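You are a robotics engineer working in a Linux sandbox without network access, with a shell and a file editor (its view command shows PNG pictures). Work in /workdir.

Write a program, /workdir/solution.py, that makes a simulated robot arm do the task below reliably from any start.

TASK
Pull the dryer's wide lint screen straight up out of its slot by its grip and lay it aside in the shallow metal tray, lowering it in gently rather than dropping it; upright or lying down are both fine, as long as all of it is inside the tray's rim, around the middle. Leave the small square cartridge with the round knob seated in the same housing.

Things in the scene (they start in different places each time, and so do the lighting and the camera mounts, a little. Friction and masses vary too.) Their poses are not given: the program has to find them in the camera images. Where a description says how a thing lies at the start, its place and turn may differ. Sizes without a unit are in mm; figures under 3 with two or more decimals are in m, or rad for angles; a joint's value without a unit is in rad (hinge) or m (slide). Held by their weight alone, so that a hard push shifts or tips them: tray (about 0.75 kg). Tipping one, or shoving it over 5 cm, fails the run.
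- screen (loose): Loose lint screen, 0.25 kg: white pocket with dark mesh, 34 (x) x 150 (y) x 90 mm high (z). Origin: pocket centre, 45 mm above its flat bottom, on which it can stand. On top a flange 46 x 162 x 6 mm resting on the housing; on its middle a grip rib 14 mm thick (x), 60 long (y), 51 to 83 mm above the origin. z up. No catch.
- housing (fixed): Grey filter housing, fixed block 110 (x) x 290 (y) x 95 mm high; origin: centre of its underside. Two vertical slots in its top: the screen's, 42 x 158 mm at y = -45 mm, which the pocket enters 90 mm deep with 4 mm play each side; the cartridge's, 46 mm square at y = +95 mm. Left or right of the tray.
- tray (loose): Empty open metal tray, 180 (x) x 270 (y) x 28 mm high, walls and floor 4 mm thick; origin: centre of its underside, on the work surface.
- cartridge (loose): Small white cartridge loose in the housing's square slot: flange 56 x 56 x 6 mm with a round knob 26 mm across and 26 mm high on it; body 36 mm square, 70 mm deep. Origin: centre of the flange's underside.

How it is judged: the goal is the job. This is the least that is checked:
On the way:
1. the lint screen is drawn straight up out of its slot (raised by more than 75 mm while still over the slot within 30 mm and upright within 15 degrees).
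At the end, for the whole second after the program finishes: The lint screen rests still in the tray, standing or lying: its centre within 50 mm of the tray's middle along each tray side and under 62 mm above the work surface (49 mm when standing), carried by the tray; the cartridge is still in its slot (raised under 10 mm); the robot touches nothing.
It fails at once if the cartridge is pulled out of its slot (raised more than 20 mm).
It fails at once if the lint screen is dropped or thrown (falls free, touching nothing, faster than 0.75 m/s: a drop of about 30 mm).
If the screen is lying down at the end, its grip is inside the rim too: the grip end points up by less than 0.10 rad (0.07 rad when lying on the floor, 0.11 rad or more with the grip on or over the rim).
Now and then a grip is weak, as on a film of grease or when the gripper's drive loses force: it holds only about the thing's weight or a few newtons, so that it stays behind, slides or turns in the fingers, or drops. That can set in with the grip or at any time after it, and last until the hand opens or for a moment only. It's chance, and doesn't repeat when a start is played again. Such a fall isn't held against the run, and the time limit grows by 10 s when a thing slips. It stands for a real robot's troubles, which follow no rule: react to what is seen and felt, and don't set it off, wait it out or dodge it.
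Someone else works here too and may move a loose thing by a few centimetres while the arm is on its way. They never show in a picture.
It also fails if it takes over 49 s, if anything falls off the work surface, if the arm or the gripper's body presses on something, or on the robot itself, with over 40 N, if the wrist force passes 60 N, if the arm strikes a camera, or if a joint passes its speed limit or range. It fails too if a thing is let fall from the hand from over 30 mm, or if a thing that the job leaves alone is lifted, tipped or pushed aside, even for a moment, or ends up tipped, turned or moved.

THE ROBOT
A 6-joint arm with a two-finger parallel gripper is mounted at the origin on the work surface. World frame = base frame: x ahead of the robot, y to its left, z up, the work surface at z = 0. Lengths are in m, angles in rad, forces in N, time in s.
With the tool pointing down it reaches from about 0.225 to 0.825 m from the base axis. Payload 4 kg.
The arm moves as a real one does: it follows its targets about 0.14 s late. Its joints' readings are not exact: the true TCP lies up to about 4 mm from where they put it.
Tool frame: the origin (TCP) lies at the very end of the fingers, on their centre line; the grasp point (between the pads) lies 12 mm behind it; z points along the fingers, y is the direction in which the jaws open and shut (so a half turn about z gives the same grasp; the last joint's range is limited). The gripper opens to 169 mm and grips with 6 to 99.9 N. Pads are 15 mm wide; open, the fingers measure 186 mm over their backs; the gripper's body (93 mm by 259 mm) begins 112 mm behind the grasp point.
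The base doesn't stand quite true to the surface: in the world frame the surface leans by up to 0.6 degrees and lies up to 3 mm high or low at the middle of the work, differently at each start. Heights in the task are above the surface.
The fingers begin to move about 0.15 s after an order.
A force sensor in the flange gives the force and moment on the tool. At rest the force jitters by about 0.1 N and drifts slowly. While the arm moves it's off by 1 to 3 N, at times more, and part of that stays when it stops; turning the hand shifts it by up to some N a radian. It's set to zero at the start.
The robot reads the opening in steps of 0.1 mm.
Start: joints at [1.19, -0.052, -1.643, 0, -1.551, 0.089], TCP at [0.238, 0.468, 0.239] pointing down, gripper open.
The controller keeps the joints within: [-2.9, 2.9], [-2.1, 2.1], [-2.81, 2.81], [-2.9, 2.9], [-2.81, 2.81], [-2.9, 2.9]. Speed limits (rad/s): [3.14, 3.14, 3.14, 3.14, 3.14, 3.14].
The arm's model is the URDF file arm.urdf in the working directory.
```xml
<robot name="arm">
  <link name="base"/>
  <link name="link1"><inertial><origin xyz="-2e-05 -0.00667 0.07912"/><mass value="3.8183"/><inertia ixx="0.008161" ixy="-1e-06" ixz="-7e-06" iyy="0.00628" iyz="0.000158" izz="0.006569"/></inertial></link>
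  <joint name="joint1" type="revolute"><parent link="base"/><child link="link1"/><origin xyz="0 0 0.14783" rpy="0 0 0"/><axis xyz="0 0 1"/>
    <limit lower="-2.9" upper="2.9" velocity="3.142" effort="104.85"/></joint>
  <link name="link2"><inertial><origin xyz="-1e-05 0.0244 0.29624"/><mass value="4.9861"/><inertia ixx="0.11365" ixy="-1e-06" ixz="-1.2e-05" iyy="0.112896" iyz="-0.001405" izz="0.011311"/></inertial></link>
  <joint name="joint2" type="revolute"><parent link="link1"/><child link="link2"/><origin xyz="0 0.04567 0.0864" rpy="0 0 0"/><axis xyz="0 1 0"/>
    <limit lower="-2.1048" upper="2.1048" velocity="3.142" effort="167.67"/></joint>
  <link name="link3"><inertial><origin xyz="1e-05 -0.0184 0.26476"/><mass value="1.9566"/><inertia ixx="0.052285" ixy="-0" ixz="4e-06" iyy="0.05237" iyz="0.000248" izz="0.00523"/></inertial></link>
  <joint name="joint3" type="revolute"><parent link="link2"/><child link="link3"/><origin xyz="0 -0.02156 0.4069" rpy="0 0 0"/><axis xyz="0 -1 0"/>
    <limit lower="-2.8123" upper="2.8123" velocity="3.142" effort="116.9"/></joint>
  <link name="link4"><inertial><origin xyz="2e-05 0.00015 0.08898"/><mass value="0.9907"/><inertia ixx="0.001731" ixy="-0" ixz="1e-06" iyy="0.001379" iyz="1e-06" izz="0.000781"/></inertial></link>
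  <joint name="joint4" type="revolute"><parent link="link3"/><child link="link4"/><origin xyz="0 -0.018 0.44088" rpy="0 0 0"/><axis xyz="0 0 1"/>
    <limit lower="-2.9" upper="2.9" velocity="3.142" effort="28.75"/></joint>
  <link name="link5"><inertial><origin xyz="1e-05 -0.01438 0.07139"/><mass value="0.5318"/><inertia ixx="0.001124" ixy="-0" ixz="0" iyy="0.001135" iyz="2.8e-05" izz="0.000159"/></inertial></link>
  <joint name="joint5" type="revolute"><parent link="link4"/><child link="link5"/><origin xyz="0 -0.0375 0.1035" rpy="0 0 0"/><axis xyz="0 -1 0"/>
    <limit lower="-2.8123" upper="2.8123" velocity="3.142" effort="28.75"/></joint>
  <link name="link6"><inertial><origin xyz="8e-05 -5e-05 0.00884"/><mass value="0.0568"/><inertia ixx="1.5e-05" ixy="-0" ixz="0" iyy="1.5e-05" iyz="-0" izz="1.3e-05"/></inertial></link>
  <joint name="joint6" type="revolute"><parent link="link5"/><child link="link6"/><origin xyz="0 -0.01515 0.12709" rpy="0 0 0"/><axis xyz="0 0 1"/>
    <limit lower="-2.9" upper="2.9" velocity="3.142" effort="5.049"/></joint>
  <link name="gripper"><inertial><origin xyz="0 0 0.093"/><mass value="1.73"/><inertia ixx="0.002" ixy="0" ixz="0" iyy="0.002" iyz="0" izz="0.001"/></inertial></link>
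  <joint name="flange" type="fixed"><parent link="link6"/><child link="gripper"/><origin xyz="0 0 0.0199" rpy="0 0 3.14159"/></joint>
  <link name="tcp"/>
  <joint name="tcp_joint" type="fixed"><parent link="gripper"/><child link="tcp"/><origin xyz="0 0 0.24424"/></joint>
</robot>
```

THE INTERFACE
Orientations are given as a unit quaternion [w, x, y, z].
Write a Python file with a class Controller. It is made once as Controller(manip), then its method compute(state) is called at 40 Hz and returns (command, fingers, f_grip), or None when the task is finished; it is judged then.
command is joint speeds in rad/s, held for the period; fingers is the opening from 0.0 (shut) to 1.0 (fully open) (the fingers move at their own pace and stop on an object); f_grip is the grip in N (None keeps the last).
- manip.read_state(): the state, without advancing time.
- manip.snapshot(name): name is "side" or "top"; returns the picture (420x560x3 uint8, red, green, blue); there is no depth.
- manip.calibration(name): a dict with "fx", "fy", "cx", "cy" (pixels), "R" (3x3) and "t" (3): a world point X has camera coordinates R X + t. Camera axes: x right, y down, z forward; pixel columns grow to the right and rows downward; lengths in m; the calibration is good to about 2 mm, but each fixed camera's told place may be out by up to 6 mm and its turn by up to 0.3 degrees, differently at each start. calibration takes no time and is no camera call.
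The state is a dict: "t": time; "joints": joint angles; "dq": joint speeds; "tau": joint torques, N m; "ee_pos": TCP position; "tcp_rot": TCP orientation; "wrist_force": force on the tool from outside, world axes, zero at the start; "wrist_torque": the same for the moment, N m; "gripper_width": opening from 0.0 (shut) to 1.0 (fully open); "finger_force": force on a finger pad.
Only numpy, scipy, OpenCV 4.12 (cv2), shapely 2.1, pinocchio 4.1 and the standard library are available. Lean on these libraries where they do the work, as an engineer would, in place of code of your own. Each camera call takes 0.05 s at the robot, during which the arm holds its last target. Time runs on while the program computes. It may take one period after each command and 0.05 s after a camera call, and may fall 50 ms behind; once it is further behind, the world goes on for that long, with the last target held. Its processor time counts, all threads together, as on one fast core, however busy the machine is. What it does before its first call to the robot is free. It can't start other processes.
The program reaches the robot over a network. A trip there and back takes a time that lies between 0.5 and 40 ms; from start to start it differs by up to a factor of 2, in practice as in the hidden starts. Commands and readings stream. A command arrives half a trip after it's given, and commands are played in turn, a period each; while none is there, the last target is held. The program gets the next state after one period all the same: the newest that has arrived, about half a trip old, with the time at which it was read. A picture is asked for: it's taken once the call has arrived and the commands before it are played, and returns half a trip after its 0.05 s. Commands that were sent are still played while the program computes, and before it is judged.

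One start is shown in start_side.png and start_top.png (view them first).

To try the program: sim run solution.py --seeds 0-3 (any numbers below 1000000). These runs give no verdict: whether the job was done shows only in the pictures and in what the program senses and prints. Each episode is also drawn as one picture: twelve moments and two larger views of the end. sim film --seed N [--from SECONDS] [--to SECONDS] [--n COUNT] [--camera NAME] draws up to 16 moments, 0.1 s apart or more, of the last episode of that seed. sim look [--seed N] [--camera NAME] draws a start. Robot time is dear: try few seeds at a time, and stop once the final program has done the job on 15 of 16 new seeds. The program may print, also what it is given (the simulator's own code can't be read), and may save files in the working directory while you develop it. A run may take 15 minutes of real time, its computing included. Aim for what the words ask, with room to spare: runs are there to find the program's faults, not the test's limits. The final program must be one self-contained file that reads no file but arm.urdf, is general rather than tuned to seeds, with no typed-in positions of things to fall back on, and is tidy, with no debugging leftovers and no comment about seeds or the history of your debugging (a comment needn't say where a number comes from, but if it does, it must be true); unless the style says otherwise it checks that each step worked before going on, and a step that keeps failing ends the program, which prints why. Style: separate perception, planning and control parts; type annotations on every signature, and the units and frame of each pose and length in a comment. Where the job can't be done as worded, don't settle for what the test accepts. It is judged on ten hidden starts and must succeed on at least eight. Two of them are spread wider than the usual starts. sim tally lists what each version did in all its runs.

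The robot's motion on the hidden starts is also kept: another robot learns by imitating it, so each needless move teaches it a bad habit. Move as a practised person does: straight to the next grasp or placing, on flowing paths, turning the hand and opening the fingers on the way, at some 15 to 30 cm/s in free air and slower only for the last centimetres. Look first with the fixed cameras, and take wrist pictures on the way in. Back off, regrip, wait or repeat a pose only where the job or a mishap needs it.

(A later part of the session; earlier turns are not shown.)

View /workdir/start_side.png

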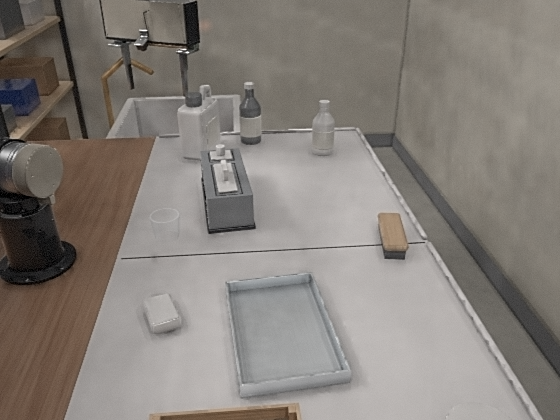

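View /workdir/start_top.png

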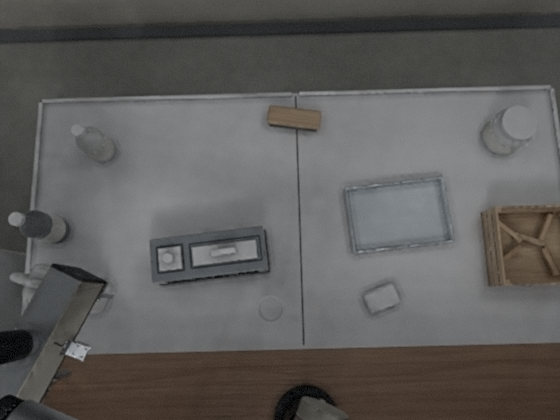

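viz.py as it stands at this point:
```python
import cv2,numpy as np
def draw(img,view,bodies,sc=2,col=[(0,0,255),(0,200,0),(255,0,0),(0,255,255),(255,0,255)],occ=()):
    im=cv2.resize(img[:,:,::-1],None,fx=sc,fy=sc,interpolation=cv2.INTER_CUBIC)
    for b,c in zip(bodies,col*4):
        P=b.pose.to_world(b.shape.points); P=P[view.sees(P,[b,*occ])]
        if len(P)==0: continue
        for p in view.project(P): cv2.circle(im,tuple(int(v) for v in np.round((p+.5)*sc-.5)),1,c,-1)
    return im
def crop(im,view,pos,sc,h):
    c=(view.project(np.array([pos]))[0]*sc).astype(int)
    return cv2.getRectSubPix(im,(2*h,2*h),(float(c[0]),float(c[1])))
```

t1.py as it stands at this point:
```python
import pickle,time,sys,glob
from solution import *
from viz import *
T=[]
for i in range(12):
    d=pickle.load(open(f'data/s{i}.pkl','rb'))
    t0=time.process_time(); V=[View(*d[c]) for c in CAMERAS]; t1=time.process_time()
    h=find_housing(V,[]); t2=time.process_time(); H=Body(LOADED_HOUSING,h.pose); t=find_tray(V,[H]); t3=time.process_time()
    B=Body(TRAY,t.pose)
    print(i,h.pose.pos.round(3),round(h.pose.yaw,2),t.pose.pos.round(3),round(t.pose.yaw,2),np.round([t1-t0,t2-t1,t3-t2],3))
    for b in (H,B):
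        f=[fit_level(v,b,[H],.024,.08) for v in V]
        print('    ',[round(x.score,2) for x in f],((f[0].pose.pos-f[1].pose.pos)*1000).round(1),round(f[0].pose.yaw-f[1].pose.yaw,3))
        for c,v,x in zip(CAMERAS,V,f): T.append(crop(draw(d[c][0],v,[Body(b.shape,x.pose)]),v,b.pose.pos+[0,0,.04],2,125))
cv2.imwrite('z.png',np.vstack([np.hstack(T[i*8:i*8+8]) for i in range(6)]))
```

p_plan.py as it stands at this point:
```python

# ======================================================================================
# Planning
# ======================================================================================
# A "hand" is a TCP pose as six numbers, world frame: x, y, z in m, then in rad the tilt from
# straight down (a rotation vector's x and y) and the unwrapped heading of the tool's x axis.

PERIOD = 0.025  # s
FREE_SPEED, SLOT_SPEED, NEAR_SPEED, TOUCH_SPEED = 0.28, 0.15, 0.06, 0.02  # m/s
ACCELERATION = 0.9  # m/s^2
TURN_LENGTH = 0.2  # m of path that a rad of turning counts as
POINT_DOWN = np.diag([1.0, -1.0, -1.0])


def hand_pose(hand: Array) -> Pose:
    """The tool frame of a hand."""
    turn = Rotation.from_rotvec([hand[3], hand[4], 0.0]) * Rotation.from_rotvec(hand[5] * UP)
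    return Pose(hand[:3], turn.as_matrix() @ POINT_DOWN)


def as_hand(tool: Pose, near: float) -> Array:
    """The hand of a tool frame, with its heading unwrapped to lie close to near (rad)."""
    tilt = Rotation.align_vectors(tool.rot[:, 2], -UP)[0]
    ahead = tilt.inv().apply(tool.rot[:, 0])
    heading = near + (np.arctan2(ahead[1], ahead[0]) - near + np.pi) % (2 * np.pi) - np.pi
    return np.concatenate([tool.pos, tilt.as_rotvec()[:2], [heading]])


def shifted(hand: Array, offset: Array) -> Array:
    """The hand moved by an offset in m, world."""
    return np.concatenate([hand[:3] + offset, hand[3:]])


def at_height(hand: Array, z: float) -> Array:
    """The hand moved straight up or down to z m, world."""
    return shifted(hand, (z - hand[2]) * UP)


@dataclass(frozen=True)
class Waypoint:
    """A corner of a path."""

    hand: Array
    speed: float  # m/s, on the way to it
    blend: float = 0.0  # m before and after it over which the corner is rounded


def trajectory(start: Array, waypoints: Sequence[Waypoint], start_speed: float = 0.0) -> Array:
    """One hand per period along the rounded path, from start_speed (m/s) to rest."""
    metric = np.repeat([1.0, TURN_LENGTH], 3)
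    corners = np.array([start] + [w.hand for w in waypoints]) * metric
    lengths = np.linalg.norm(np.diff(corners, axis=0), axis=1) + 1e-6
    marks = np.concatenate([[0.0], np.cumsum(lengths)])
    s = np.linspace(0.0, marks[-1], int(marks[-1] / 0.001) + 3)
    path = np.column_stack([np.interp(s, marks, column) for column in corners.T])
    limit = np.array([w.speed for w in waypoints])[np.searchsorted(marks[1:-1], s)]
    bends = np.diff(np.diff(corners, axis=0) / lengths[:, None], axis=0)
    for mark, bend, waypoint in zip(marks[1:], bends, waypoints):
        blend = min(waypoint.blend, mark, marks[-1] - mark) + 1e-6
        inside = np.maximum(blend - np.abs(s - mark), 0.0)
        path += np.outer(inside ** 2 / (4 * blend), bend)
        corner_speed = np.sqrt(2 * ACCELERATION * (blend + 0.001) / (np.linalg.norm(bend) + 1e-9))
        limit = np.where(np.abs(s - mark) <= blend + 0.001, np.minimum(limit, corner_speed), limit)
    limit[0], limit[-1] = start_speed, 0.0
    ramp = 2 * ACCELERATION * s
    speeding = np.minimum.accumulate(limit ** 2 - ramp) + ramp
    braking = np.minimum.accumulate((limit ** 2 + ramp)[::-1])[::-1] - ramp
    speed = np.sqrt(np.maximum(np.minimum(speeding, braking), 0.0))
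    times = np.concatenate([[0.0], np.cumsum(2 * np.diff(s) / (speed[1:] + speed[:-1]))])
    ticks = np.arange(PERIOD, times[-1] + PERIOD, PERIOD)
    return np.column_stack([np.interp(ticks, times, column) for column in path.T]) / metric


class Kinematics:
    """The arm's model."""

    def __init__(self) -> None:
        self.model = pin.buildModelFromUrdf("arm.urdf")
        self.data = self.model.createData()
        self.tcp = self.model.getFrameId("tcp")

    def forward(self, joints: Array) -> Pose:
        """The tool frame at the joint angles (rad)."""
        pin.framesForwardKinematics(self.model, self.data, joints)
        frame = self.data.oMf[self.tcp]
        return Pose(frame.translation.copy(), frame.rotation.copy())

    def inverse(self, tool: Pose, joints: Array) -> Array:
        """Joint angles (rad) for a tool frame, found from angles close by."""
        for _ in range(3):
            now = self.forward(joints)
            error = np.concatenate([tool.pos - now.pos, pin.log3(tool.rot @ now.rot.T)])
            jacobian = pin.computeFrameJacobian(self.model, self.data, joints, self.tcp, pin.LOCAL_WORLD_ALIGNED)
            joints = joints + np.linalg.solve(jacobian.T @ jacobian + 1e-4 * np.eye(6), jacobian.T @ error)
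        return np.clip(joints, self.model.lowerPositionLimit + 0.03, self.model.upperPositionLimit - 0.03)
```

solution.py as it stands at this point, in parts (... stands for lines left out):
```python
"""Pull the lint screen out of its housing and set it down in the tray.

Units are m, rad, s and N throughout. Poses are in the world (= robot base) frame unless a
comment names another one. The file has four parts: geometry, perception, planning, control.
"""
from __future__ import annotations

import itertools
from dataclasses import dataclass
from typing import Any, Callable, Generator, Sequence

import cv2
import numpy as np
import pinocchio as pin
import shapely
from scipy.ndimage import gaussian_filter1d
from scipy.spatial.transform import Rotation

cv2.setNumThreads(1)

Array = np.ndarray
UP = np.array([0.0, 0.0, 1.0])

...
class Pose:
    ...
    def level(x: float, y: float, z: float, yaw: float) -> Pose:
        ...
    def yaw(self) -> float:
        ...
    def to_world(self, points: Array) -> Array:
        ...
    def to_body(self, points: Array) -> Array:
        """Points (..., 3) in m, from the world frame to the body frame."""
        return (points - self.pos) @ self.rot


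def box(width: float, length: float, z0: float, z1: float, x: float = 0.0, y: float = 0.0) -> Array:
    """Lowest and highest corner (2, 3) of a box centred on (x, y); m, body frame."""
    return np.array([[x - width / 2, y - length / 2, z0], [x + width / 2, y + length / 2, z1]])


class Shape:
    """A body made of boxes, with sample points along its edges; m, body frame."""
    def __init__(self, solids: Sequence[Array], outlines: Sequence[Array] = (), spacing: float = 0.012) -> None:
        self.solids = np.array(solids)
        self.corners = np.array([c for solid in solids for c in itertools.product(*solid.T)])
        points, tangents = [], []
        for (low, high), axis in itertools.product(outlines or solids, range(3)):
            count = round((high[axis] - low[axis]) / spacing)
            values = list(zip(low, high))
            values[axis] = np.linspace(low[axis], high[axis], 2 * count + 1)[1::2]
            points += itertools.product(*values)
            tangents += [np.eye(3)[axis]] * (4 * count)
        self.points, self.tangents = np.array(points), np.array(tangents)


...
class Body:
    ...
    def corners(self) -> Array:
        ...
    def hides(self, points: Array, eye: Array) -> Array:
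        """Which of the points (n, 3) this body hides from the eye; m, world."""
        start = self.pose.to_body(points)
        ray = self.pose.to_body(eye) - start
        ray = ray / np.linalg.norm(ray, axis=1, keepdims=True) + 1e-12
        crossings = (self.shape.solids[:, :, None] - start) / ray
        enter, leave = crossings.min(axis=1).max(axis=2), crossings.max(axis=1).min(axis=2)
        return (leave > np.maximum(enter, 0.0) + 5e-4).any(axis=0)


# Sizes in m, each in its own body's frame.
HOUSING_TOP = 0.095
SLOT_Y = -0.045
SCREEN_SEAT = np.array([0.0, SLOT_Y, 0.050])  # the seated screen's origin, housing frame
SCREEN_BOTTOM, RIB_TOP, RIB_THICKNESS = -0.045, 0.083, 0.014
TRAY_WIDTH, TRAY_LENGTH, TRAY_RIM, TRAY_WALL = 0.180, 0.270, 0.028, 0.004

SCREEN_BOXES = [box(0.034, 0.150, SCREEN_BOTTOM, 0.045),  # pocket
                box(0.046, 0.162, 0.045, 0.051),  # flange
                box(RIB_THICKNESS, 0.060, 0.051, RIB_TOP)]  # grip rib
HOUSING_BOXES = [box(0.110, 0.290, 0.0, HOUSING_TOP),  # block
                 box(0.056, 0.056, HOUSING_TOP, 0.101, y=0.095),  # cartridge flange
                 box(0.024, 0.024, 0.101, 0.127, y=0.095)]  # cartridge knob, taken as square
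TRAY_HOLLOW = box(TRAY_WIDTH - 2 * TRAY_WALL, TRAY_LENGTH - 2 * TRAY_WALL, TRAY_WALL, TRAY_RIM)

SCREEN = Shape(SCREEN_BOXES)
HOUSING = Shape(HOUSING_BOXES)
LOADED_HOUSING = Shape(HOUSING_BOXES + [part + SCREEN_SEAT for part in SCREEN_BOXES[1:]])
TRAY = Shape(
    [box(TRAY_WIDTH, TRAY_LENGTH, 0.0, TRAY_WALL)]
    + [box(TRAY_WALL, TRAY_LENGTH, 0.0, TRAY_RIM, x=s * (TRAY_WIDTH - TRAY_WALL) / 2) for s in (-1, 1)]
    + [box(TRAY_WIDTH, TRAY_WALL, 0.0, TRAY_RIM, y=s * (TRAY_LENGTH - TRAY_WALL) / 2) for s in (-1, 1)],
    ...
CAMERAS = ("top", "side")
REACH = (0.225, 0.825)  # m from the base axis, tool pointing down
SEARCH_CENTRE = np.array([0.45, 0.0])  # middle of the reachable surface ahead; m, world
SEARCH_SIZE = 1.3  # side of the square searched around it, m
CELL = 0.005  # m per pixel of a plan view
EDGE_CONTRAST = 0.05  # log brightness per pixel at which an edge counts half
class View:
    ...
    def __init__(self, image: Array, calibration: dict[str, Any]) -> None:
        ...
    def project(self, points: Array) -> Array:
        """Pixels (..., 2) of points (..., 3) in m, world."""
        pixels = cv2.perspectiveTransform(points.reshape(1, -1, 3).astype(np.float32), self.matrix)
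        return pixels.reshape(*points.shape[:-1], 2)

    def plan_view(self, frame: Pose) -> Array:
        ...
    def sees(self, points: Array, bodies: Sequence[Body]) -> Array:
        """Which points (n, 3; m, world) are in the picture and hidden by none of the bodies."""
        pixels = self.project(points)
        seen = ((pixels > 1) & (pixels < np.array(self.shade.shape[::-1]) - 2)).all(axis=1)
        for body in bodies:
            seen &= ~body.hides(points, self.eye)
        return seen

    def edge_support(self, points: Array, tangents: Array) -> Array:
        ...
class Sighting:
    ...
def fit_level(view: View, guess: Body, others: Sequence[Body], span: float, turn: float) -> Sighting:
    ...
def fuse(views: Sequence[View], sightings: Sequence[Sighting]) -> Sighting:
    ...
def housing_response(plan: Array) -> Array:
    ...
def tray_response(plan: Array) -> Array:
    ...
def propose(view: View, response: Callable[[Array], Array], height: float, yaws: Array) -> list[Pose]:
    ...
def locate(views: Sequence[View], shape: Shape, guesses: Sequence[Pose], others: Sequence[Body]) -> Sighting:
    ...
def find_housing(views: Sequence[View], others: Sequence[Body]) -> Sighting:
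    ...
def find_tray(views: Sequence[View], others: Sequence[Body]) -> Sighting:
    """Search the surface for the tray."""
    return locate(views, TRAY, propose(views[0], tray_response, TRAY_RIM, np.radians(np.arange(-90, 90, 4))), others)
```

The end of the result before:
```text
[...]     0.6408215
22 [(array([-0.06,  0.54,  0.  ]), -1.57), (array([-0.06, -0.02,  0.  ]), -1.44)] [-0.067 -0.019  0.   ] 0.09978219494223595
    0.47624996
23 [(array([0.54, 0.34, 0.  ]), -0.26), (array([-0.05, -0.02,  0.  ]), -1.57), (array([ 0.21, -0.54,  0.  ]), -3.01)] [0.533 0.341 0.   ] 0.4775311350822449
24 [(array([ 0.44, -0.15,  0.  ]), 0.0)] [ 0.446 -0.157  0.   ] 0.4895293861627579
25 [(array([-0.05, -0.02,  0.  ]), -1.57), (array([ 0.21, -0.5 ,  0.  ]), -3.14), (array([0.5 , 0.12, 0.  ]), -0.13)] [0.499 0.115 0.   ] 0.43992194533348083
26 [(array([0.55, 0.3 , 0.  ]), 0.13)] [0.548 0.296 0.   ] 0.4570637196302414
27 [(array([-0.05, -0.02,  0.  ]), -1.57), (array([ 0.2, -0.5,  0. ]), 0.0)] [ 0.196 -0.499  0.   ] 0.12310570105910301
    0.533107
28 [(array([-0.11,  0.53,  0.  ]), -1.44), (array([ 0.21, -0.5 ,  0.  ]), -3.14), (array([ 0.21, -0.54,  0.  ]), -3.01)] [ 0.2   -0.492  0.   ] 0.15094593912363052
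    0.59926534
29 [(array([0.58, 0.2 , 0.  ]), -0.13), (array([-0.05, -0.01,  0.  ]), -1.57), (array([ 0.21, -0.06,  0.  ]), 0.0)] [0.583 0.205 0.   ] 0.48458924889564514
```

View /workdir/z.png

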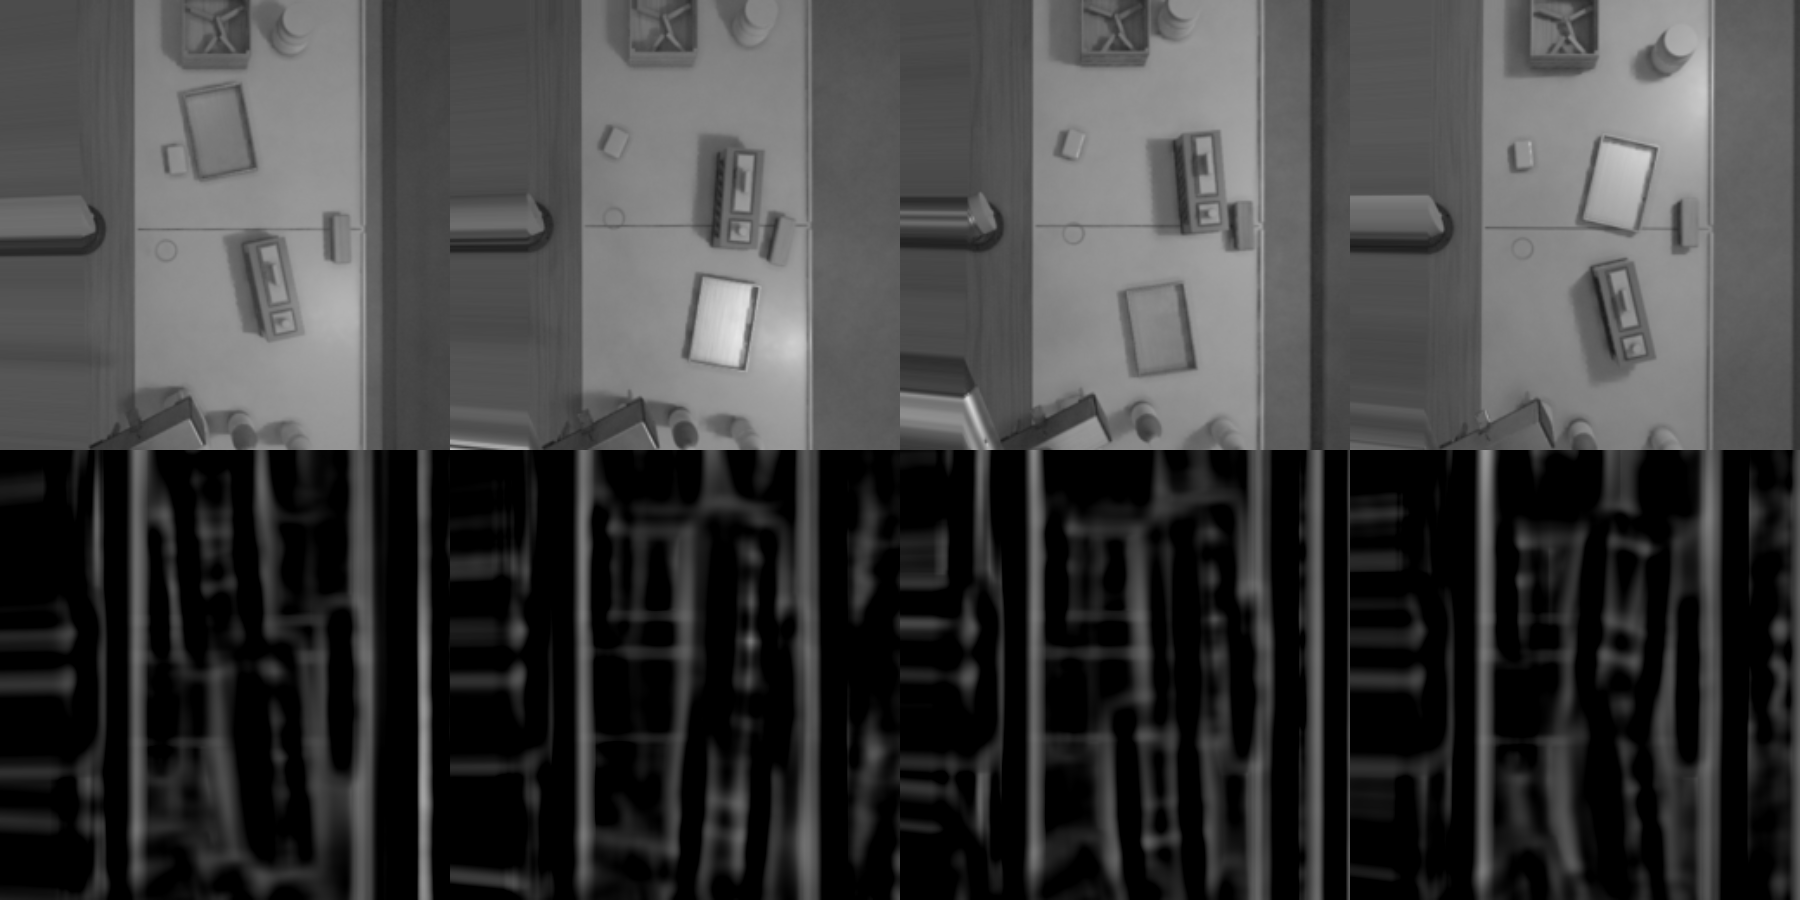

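```bash
cd /workdir; python - <<'E'
s=open('p_head.py').read()
s=s.replace("import shapely\nfrom scipy.ndimage import gaussian_filter1d\n","").replace("import itertools\n","import itertools\nfrom collections import deque\n").replace("Any, Callable, Generator","Any, Generator")
s=s.replace('''        return (points - self.pos) @ self.rot
''','''        return (points - self.pos) @ self.rot

    def carrying(self, local: Pose) -> Pose:
        """A pose given in the body frame, in the world frame."""
        return Pose(self.to_world(local.pos), self.rot @ local.rot)

    def nudged(self, nudge: Array) -> Pose:
        """Shifted by nudge[:3] m and turned about its origin by the rotation vector nudge[3:]; world axes."""
        return Pose(self.pos + nudge[:3], Rotation.from_rotvec(nudge[3:]).as_matrix() @ self.rot)
''')
s=s.replace('''            values = list(zip(low, high))
            values[axis] = np.linspace(low[axis], high[axis], 2 * count + 1)[1::2]
            points += itertools.product(*values)
            tangents += [np.eye(3)[axis]] * (4 * count)
''','''            values = [np.unique(pair) for pair in zip(low, high)]
            values[axis] = np.linspace(low[axis], high[axis], 2 * count + 1)[1::2]
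            points += itertools.product(*values)
            tangents += [np.eye(3)[axis]] * (len(points) - len(tangents))
''')
s=s.replace('''+ 5e-4).any(axis=0)
''','''+ 5e-4).any(axis=0)

    def distance(self, points: Array) -> float:
        """Least distance in m to the points (n, 3; m, world), negative if one is inside."""
        local = self.pose.to_body(points)[:, None]
        outside = np.maximum(self.shape.solids[:, 0] - local, local - self.shape.solids[:, 1])
        return float(outside.max(axis=2).min())
''')
s=s.replace('''SCREEN = Shape(SCREEN_BOXES)''','''SCREEN = Shape(SCREEN_BOXES, outlines=SCREEN_BOXES + MESH_PANES)''')
s=s.replace('''HOUSING_BOXES = [''','''MESH_PANES = [box(0.0, 0.030, -0.037, 0.037, x, y) for x in (-0.017, 0.017) for y in (-0.051, -0.017, 0.017, 0.051)]
HOUSING_BOXES = [''')
open('p_head.py','w').write(s)
E
cat > p_perc.py <<'E'
# ======================================================================================
# Perception
# ======================================================================================

CAMERAS = ("top", "side")
REACH = (0.225, 0.825)  # m from the base axis, tool pointing down
CELL = 0.005  # m per pixel of a plan view
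EDGE_CONTRAST = 0.05  # log brightness per pixel at which an edge counts half
MIN_SCORE = 0.22  # least edge support for a thing to count as found


def edge_field(shade: Array) -> Array:
    """Edge strength (up to 1) and doubled edge angle per pixel, so that a thin line's two sides add up."""
    gu, gv = (cv2.Sobel(shade, -1, *order, scale=0.125) for order in ((1, 0), (0, 1)))
    slope = cv2.magnitude(gu, gv) + 1e-6
    scale = 1.0 / (slope * (slope + EDGE_CONTRAST))
    return cv2.merge([(gv * gv - gu * gu) * scale, -2 * gu * gv * scale])


def blur(image: Array, pixels: float) -> Array:
    """Gaussian blur."""
    return cv2.GaussianBlur(image, (0, 0), pixels)


def grid(*axes: Sequence[float]) -> Array:
    """All combinations of the axes' values, one per row."""
    return np.stack(np.meshgrid(*axes), axis=-1).reshape(-1, len(axes))


def ticks(span: float, step: float) -> Array:
    """Multiples of step from -span to span."""
    return step * np.arange(-round(span / step), round(span / step) + 1)


class View:
    """One picture with its calibration; bias (m, world) is how far out the camera shows things."""

    def __init__(self, image: Array, calibration: dict[str, Any], bias: Array) -> None:
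        c = calibration
        rot = np.asarray(c["R"])
        shift = np.asarray(c["t"]) + rot @ bias
        lens = np.array([[c["fx"], 0.0, c["cx"]], [0.0, c["fy"], c["cy"]], [0.0, 0.0, 1.0]])
        self.matrix = lens @ np.column_stack([rot, shift])  # m, world -> pixels
        self.eye = -rot.T @ shift  # m, world
        self.shade = np.log(blur(cv2.cvtColor(image, cv2.COLOR_RGB2GRAY).astype(np.float32), 0.7) + 20.0)
        self.edges = blur(edge_field(self.shade), 0.8)
        self.wide_edges = blur(self.edges, 1.8)

    def project(self, points: Array) -> Array:
        """Pixels (..., 2) of points (..., 3) in m, world."""
        pixels = cv2.perspectiveTransform(np.asarray(points, np.float32).reshape(1, -1, 3), self.matrix)
        return pixels.reshape(*points.shape[:-1], 2)

    def sample(self, image: Array, points: Array) -> Array:
        """The values of a one-channel image at the points (n, 3; m, world)."""
        return map_coordinates(image, self.project(points).T[::-1], order=1)

    def sees(self, points: Array, bodies: Sequence[Body]) -> Array:
        """Which points (n, 3; m, world) are in the picture and hidden by none of the bodies."""
        pixels = self.project(points)
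        seen = ((pixels > 1) & (pixels < np.array(self.shade.shape[::-1]) - 2)).all(axis=1)
        for body in bodies:
            seen &= ~body.hides(points, self.eye)
        return seen

    def silhouette(self, pose: Pose, solids: Array) -> Array:
        """Mask of the pixels covered by boxes given in the frame of the pose."""
        mask = np.zeros(self.shade.shape, np.uint8)
        for solid in solids:
            outline = cv2.convexHull(self.project(pose.to_world(grid(*solid.T))))
            cv2.fillConvexPoly(mask, outline.round().astype(np.int32), 1)
        return cv2.dilate(mask, np.ones((5, 5))) > 0


@dataclass(frozen=True)
class Sighting:
    """Where a thing was found, and how well the pictures' edges support that (up to 1)."""

    pose: Pose
    score: float


def best_of(sightings: Sequence[Sighting], count: int) -> list[Sighting]:
    """The best supported sightings, best first."""
    return sorted(sightings, key=lambda sighting: -sighting.score)[:count]


def edge_support(views: Sequence[View], body: Body, others: Sequence[Body], nudges: Array, rough: bool) -> Array:
    """How well the body's visible edges lie on the pictures' edges after each nudge (h, 6) of its pose."""
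    stride = 2 if rough else 1
    arms, tangents = body.shape.points[::stride] @ body.pose.rot.T, body.shape.tangents[::stride] @ body.pose.rot.T
    turns = Rotation.from_rotvec(-nudges[:, 3:]).as_matrix().astype(np.float32)
    origins = (body.pose.pos + nudges[:, None, :3]).astype(np.float32)
    total, count = np.zeros(len(nudges)), 0
    for view in views:
        seen = view.sees(body.pose.pos + arms, [body, *others])
        if not seen.any():
            continue
        pixels, ahead = (view.project(points[seen].astype(np.float32) @ turns + origins)
                         for points in (arms, arms + 0.005 * tangents))
        field = cv2.remap(view.wide_edges if rough else view.edges, pixels, None, cv2.INTER_LINEAR)
        (cos, sin), (du, dv) = cv2.split(field), cv2.split(ahead - pixels)
        total += ((cos * (du * du - dv * dv) + sin * 2 * du * dv) / (du * du + dv * dv + 1e-9)).sum(axis=1)
        count += seen.sum()
    return total / max(count, 60 / stride)


def fit_level(views: Sequence[View], body: Body, others: Sequence[Body], span: float, turn: float) -> Sighting:
    """Slide (within span m) and turn (within turn rad) a body on the surface until its edges fit."""
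    for step, turn_step, rough in ((0.007, 0.06, True), (0.003, 0.025, False), (0.001, 0.008, False)):
        nudges = grid(ticks(span, step), ticks(span, step), [0.0], [0.0], [0.0], ticks(turn, turn_step))
        scores = edge_support(views, body, others, nudges, rough)
        body = Body(body.shape, body.pose.nudged(nudges[scores.argmax()]))
        span, turn = (0.009, 0.05) if rough else (0.002, 0.016)
    return Sighting(body.pose, float(scores.max()))


def fit_freely(views: Sequence[View], body: Body, others: Sequence[Body], spread: float) -> Sighting:
    """Fit all six freedoms of a body that is out by about spread m (cross-entropy search)."""
    random = np.random.default_rng(0)
    while spread > 0.0008:
        nudges = random.normal(size=(100, 6)) * spread * np.repeat([1.0, 16.0], 3)
        scores = edge_support(views, body, others, nudges, rough=spread > 0.005)
        body = Body(body.shape, body.pose.nudged(nudges[np.argsort(scores)[-5:]].mean(axis=0)))
        spread *= 0.8
    return Sighting(body.pose, float(edge_support(views, body, others, np.zeros((1, 6)), rough=False)[0]))


def propose_level(view: View, shape: Shape, height: float, yaws: Array) -> list[Pose]:
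    """The likeliest poses within reach for a shape, judged by its level edges near height m."""
    xs, ys = np.arange(0.0, REACH[1] + 0.1, CELL), ticks(REACH[1], CELL)
    cells = grid(xs, ys, [height]).reshape(len(ys), len(xs), 3)  # m, world
    plan = cv2.remap(view.shade, view.project(cells), None, cv2.INTER_LINEAR, borderMode=cv2.BORDER_REPLICATE)
    fields = cv2.split(blur(edge_field(plan), 0.8))
    radius = np.linalg.norm(cells[..., :2], axis=2)
    reachable = ((radius > REACH[0]) & (radius < REACH[1])).astype(np.uint8)
    level = (np.abs(shape.points[:, 2] - height) < 0.004) & (shape.tangents[:, 2] == 0)
    half = int(np.linalg.norm(shape.points[:, :2], axis=1).max() / CELL) + 1
    peaks = []
    for yaw in yaws:
        turned = Pose.level(0.0, 0.0, 0.0, yaw)
        u, v = np.round(turned.to_world(shape.points[level])[:, :2] / CELL).astype(int).T + half
        du, dv, _ = turned.to_world(shape.tangents[level]).T
        kernels = np.zeros((2, 2 * half + 1, 2 * half + 1), np.float32)
        kernels[:, v, u] = du * du - dv * dv, 2 * du * dv
        match = sum(cv2.filter2D(field, -1, kernel) for field, kernel in zip(fields, kernels))
        _, score, _, (column, row) = cv2.minMaxLoc(match, reachable)
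        peaks.append(Sighting(Pose.level(xs[column], ys[row], 0.0, yaw), score / np.hypot(*kernels).sum()))
    poses: list[Pose] = []
    for peak in best_of(peaks, len(peaks)):
        if all(np.linalg.norm(peak.pose.pos - p.pos) > 0.03 or np.cos(peak.pose.yaw - p.yaw) < 0.9 for p in poses):
            poses.append(peak.pose)
    return poses[:4]


def resting_turns() -> Array:
    """Rotations (n, 3, 3) of the screen standing, lying or on end, level or propped up on something."""
    upright, lying, on_end = Rotation.from_rotvec([[0.0, 0.0, 0.0], [0.0, np.pi / 2, 0.0], [np.pi / 2, 0.0, 0.0]])
    leans = Rotation.from_rotvec(0.35 * np.array([[0, 0, 0], [1, 0, 0], [-1, 0, 0], [0, 1, 0], [0, -1, 0]]))
    return np.array([(Rotation.from_rotvec(yaw * UP) * lean * rest).as_matrix()
                     for rest, sweep in ((upright, np.pi), (lying, 2 * np.pi), (on_end, 2 * np.pi))
                     for yaw in np.arange(0.0, sweep, np.pi / 10) for lean in leans])


class Perception:
    """Finds the housing, the tray and the screen in the fixed cameras' pictures."""

    def __init__(self, manip: Any) -> None:
        self.manip = manip
        self.bias = {name: np.zeros(3) for name in CAMERAS}  # m, world
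        self.first_views: list[View] = []

    def look(self, names: Sequence[str] = CAMERAS) -> list[View]:
        """Take a picture with each of the named cameras."""
        return [self._view(name, self.manip.snapshot(name)) for name in names]

    def _view(self, name: str, image: Array) -> View:
        return View(image, self.manip.calibration(name), self.bias[name])

    def survey(self, arm: Sequence[Body]) -> tuple[Sighting, Sighting]:
        """Find the housing, with the screen in it, and the tray; make the cameras agree on the housing."""
        images = [self.manip.snapshot(name) for name in CAMERAS]
        self.bias = {name: np.zeros(3) for name in CAMERAS}
        views = list(map(self._view, CAMERAS, images))
        guesses = propose_level(views[0], LOADED_HOUSING, HOUSING_TOP, np.radians(np.arange(-180, 180, 6)))
        fits = max(([fit_level([view], Body(LOADED_HOUSING, guess), arm, 0.028, 0.06) for view in views]
                    for guess in guesses), key=lambda pair: sum(fit.score for fit in pair))
        # Each camera tells the place only across its line of sight.
        rays = [fit.pose.pos + HOUSING_TOP * UP - view.eye for fit, view in zip(fits, views)]
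        across = [np.eye(3) - np.outer(ray, ray) / (ray @ ray) for ray in rays]
        x, y = np.linalg.solve(sum(across)[:2, :2], sum(a @ fit.pose.pos for a, fit in zip(across, fits))[:2])
        housing = Pose(np.array([x, y, 0.0]), Rotation.from_matrix([fit.pose.rot for fit in fits]).mean().as_matrix())
        self.bias = {name: a @ (fit.pose.pos - housing.pos) for name, a, fit in zip(CAMERAS, across, fits)}
        self.first_views = list(map(self._view, CAMERAS, images))
        tray = self.find_tray(self.first_views, [*arm, Body(LOADED_HOUSING, housing)])
        return Sighting(housing, min(fit.score for fit in fits)), tray

    @staticmethod
    def find_tray(views: Sequence[View], others: Sequence[Body]) -> Sighting:
        """Search the surface for the tray."""
        guesses = propose_level(views[0], TRAY, TRAY_RIM, np.radians(np.arange(-90, 90, 5)))
        return best_of([fit_level(views, Body(TRAY, guess), others, 0.021, 0.06) for guess in guesses], 1)[0]

    @staticmethod
    def follow_tray(views: Sequence[View], tray: Pose, others: Sequence[Body]) -> Sighting:
        """Find the tray again near where it was."""
        return fit_level(views, Body(TRAY, tray), others, 0.063, 0.24)

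    def screen_is_seated(self, views: Sequence[View], housing: Pose, arm: Sequence[Body]) -> bool:
        """Whether the housing's top around the slot still looks as it did with the screen in it."""
        points = housing.to_world(grid(ticks(0.045, 0.004), SLOT_Y + ticks(0.095, 0.004), [HOUSING_TOP]))
        likeness = []
        for now, first in zip(views, self.first_views):
            seen = points[now.sees(points, arm)]
            if len(seen) > 0.3 * len(points):
                likeness.append(np.corrcoef(now.sample(now.shade, seen), first.sample(first.shade, seen))[0, 1])
        return min(likeness, default=0.0) > 0.65

    def find_screen(self, views: Sequence[View], near: Array, housing: Pose, tray: Pose,
                    arm: Sequence[Body]) -> Sighting:
        """Search for the screen, however it lies, where new edges have appeared around near (m, world)."""
        others = [Body(HOUSING, housing), Body(TRAY, tray)]
        spots = grid(near[0] + ticks(0.25, 0.012), near[1] + ticks(0.3, 0.012), np.arange(0.02, 0.16, 0.012))
        novelty = np.ones(len(spots))
        for now, first in zip(views, self.first_views):
            new = np.minimum(np.linalg.norm(now.edges - first.edges, axis=2), np.linalg.norm(now.edges, axis=2))
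            new = np.maximum(new - 0.15, 0.0)
            known = [(housing, [SCREEN_BOXES[1] + SCREEN_SEAT]), (tray, TRAY.solids[1:])]
            for pose, solids in known + [(link.pose, link.shape.solids) for link in arm]:
                new[now.silhouette(pose, solids)] = 0.0
            novelty *= now.sample(blur(new, 12.0), spots) + 0.01
        guesses = []
        floor = 0.4 * novelty.max()
        for _ in range(2):
            centre = spots[novelty.argmax()]
            apart = np.linalg.norm(spots - centre, axis=1)
            nudges = np.pad(spots[apart < 0.05] - centre, ((0, 0), (0, 3)))
            for rot in resting_turns():
                scores = edge_support(views, Body(SCREEN, Pose(centre, rot)), others[:1], nudges, rough=True)
                guesses.append(Sighting(Pose(centre + nudges[scores.argmax(), :3], rot), float(scores.max())))
            novelty[apart < 0.07] = 0.0
            if novelty.max() < floor:
                break
        fits = [fit_freely(views, Body(SCREEN, guess.pose), others, 0.007) for guess in best_of(guesses, 16)]
        # The pocket looks the same either way up, so try the best fits with the grip at both ends.
        twins = [Pose(fit.pose.pos, fit.pose.rot * flip) for fit in best_of(fits, 2) for flip in (1, [1, -1, -1])]
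        return best_of(fits + [fit_freely(views, Body(SCREEN, twin), others, 0.004) for twin in twins], 1)[0]

E
sed -i 's/^from scipy.spatial/from scipy.ndimage import map_coordinates\nfrom scipy.spatial/' p_head.py
python - <<'E'
s=open('p_plan.py').read()
s=s.replace('''class Kinematics:''','''def gripper_shape(opening: float) -> Shape:
    """The gripper's body and its fingers at an opening in m; m, tool frame."""
    fingers = [box(0.018, 0.009, -0.124, 0.0, y=side * (opening + 0.009) / 2) for side in (-1, 1)]
    return Shape([box(0.093, 0.259, -0.244, -0.124), *fingers])


# Rough hulls of the links after joints 2 to 5, for telling what they hide; m, each in its joint's frame.
LINK_SHAPES = {2: Shape([box(0.13, 0.17, -0.07, 0.48, y=0.01)]), 3: Shape([box(0.10, 0.11, -0.06, 0.45, y=-0.02)]),
               4: Shape([box(0.10, 0.14, 0.0, 0.16)]), 5: Shape([box(0.08, 0.08, -0.04, 0.15, y=-0.015)])}


class Kinematics:''')
s+='''    def bodies(self, joints: Array, opening: float) -> list[Body]:
        """The arm at the joint angles (rad), with the fingers at an opening in m."""
        gripper = Body(gripper_shape(opening), self.forward(joints))
        return [gripper] + [Body(shape, Pose(self.data.oMi[i].translation.copy(), self.data.oMi[i].rotation.copy()))
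                            for i, shape in LINK_SHAPES.items()]

'''
open('p_plan.py','w').write(s)
E
cat p_head.py p_perc.py p_plan.py > solution.py
cat >> viz.py <<'E'
class Fake:
    def __init__(s,d): s.d=d
    def snapshot(s,c): return s.d[c][0]
    def calibration(s,c): return s.d[c][1]
Q0=np.array([1.19, -0.052, -1.643, 0, -1.551, 0.089])
E
cat > t1.py <<'E'
import pickle,time,sys,glob
from solution import *
from viz import *
K=Kinematics(); arm=K.bodies(Q0,.169)
for f in sorted(glob.glob('data/s*.pkl')):
    d=pickle.load(open(f,'rb')); P=Perception(Fake(d))
    t0=time.process_time(); h,t=P.survey(arm); t1=time.process_time()
    V=P.first_views
    gh=[round(fit_level(V,Body(LOADED_HOUSING,g),arm,.028,.06).score,2) for g in propose_level(V[0], LOADED_HOUSING, HOUSING_TOP, np.radians(np.arange(-180, 180, 6)))]
    gt=[round(fit_level(V,Body(TRAY,g),[Body(HOUSING,h.pose)],.021,.06).score,2) for g in propose_level(V[0], TRAY, TRAY_RIM, np.radians(np.arange(-90, 90, 5)))]
    s=P.follow_tray(V[1:],t.pose,[Body(HOUSING,h.pose)])
    print(f[5:-4],h.pose.pos[:2].round(3),round(h.pose.yaw,2),round(h.score,2),gh,t.pose.pos[:2].round(3),round(t.pose.yaw,2),gt,round(t1-t0,2),((s.pose.pos-t.pose.pos)*1e3)[:2].round(),round(s.score,2))
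E
python t1.py
cat > t2.py <<'E'
import pickle,time,sys,glob
from solution import *
from viz import *
K=Kinematics(); T=[]
for f in ['drop20','drop23','drop24','drop25','drop26','drop29','nom10','nom9']:
    L,Pi=pickle.load(open(f'data/{f}.pkl','rb'))
    m=Fake({p[1]:p[2:4] for p in Pi[:2]}); P=Perception(m); h,t=P.survey(K.bodies(Q0,.169))
    m.d={p[1]:p[2:4] for p in Pi[-2:]}; V=P.look(); arm=K.bodies(Pi[-1][4]['joints'],Pi[-1][4]['gripper_width']*.169)
    t=P.follow_tray(V,t.pose,arm+[Body(HOUSING,h.pose)])
    near=[l for l in L if l['finger_force']>5][-1]['ee_pos']
    t0=time.process_time(); s=P.find_screen(V,near,h.pose,t.pose,arm)
    print(f,P.screen_is_seated(V,h.pose,arm),round(t.score,2),s.pose.pos.round(3),s.pose.rot[2].round(2),round(s.score,2),'low',Body(SCREEN,s.pose).corners[:,2].min().round(3),time.process_time()-t0)
    for c,v in zip(CAMERAS,V): T.append(crop(draw(m.d[c][0],v,[Body(SCREEN,s.pose),Body(TRAY,t.pose)],3),v,s.pose.pos,3,210))
cv2.imwrite('z.png',np.vstack([np.hstack(T[i:i+4]) for i in range(0,len(T),4)]))
E
python t2.py
```

View /workdir/z.png

```text
s0 [0.647 0.094] -0.24 0.46 [0.48, 0.0, 0.03, 0.31] [ 0.505 -0.296] 0.1 [0.38, 0.15, 0.27, 0.15] 0.82 [-2. 24.] 0.3
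s1 [ 0.586 -0.291] 0.22 0.48 [0.5, 0.06, 0.13, 0.33] [0.465 0.15 ] -0.04 [0.44, 0.27, 0.24, 0.23] 0.78 [0. 3.] 0.47
s10 [0.603 0.186] -0.17 0.45 [0.47, 0.12, 0.14, 0.16] [ 0.625 -0.341] 0.18 [0.37, 0.12, 0.24, 0.23] 0.78 [-1.  1.] 0.45
s11 [0.387 0.297] -0.23 0.43 [0.45, 0.28, 0.15, 0.12] [ 0.459 -0.227] -0.18 [0.39, 0.14, 0.21, 0.21] 0.8 [-1. -2.] 0.4
s2 [0.5   0.128] -0.2 0.51 [0.52, 0.34, 0.09, 0.14] [ 0.545 -0.204] -0.22 [0.51, 0.04, 0.23, 0.23] 0.78 [0. 0.] 0.62
s20 [ 0.488 -0.232] 0.01 0.46 [0.46, 0.05, 0.17, 0.16] [0.624 0.133] 0.24 [0.4, 0.4, 0.24, 0.09] 0.78 [-4. -1.] 0.43
s21 [0.593 0.182] -0.2 0.42 [0.46, 0.3, 0.12, 0.14] [ 0.437 -0.293] -0.19 [0.44, 0.15, 0.28, 0.24] 0.79 [-4.  1.] 0.48
s22 [ 0.643 -0.078] 0.07 0.46 [0.48, 0.13, 0.15, 0.17] [0.607 0.301] 0.16 [0.48, 0.07, 0.18, 0.18] 0.79 [-3.  3.] 0.33
s23 [0.532 0.341] -0.19 0.44 [0.47, 0.32, 0.11, 0.1] [ 0.619 -0.269] -0.14 [0.46, 0.34, 0.32, 0.06] 0.79 [1. 0.] 0.43
s24 [ 0.446 -0.154] 0.0 0.47 [0.48, 0.3, 0.32, 0.18] [0.566 0.15 ] -0.18 [0.43, 0.09, 0.12, 0.19] 0.78 [ 7. 47.] 0.31
s25 [0.499 0.114] -0.07 0.43 [0.44, 0.28, 0.09, 0.15] [ 0.471 -0.314] 0.14 [0.44, 0.31, 0.28, 0.27] 0.78 [-8. 23.] 0.31
s26 [0.548 0.295] 0.1 0.44 [0.46, 0.13, 0.13, 0.06] [ 0.687 -0.182] -0.17 [0.42, 0.33, 0.17, 0.26] 0.77 [ 1. -1.] 0.43
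s27 [ 0.681 -0.128] -0.09 0.47 [0.49, 0.32, 0.15, 0.14] [0.572 0.32 ] -0.16 [0.48, 0.18, 0.2, 0.23] 0.79 [2. 3.] 0.52
s28 [0.6   0.255] -0.22 0.46 [0.47, 0.31, 0.06, 0.03] [ 0.599 -0.134] 0.22 [0.48, 0.26, 0.26, 0.2] 0.78 [ 0. -2.] 0.42
s29 [0.583 0.205] -0.12 0.47 [0.49, 0.32, 0.07, 0.31] [ 0.457 -0.243] -0.06 [0.47, 0.25, 0.25, 0.11] 0.79 [ 2. 30.] 0.35
s3 [ 0.449 -0.134] 0.03 0.5 [0.51, 0.32, 0.18, 0.1] [0.558 0.205] -0.17 [0.51, 0.08, 0.21, 0.2] 0.78 [ 7. 48.] 0.33
s4 [0.473 0.319] -0.21 0.43 [0.44, 0.3, 0.13, 0.07] [ 0.625 -0.272] -0.16 [0.19, 0.32, 0.2, 0.1] 0.77 [-1. -5.] 0.34
s5 [ 0.575 -0.255] -0.1 0.47 [0.48, 0.19, 0.18, 0.3] [0.556 0.34 ] -0.21 [0.42, 0.1, 0.29, 0.25] 0.78 [-15.   8.] 0.48
s6 [0.591 0.276] -0.07 0.44 [0.44, 0.28, 0.09, 0.06] [ 0.505 -0.261] -0.09 [0.11, 0.33, 0.18, 0.18] 0.79 [ 1. -1.] 0.38
s7 [ 0.493 -0.231] -0.14 0.49 [0.49, 0.29, 0.31, 0.12] [0.626 0.213] 0.16 [0.42, 0.28, 0.2, 0.2] 0.78 [ 3. 11.] 0.39
s8 [0.537 0.29 ] 0.14 0.44 [0.45, 0.29, 0.09, 0.09] [ 0.609 -0.325] -0.07 [0.45, 0.32, 0.32, 0.17] 0.79 [-1.  0.] 0.42
s9 [ 0.626 -0.142] 0.13 0.49 [0.5, 0.31, 0.09, 0.08] [0.51  0.254] 0.2 [0.36, 0.14, 0.21, 0.15] 0.77 [-2. 10.] 0.32
drop20 False 0.36 [ 0.603 -0.096  0.075] [0.02 1.   0.06] 0.33 low -0.003 1.2825669839999998
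drop23 False 0.45 [ 0.529 -0.11   0.092] [0.13 0.87 0.48] 0.23 low 0.003 1.3978227149999998
drop24 False 0.39 [0.602 0.1   0.037] [-0.96  0.    0.29] 0.46 low 0.008 1.3740460399999996
drop25 False 0.4 [ 0.444 -0.287  0.036] [-0.99 -0.08 -0.13] 0.44 low 0.001 1.1691994070000007
drop26 False 0.35 [0.631 0.049 0.08 ] [-0.15  0.99 -0.04] 0.31 low -0.005 1.3822042700000008
drop29 False 0.45 [ 0.466 -0.001  0.021] [-1.    0.01  0.08] 0.42 low -0.001 1.279117791000001
nom10 False 0.35 [ 0.612 -0.31   0.023] [-0.06  0.99  0.1 ] 0.22 low -0.057 0.7427123049999995
nom9 True 0.34 [ 0.578 -0.097  0.008] [ 0.32  0.84 -0.43] 0.46 low -0.09 0.9990745099999998
```

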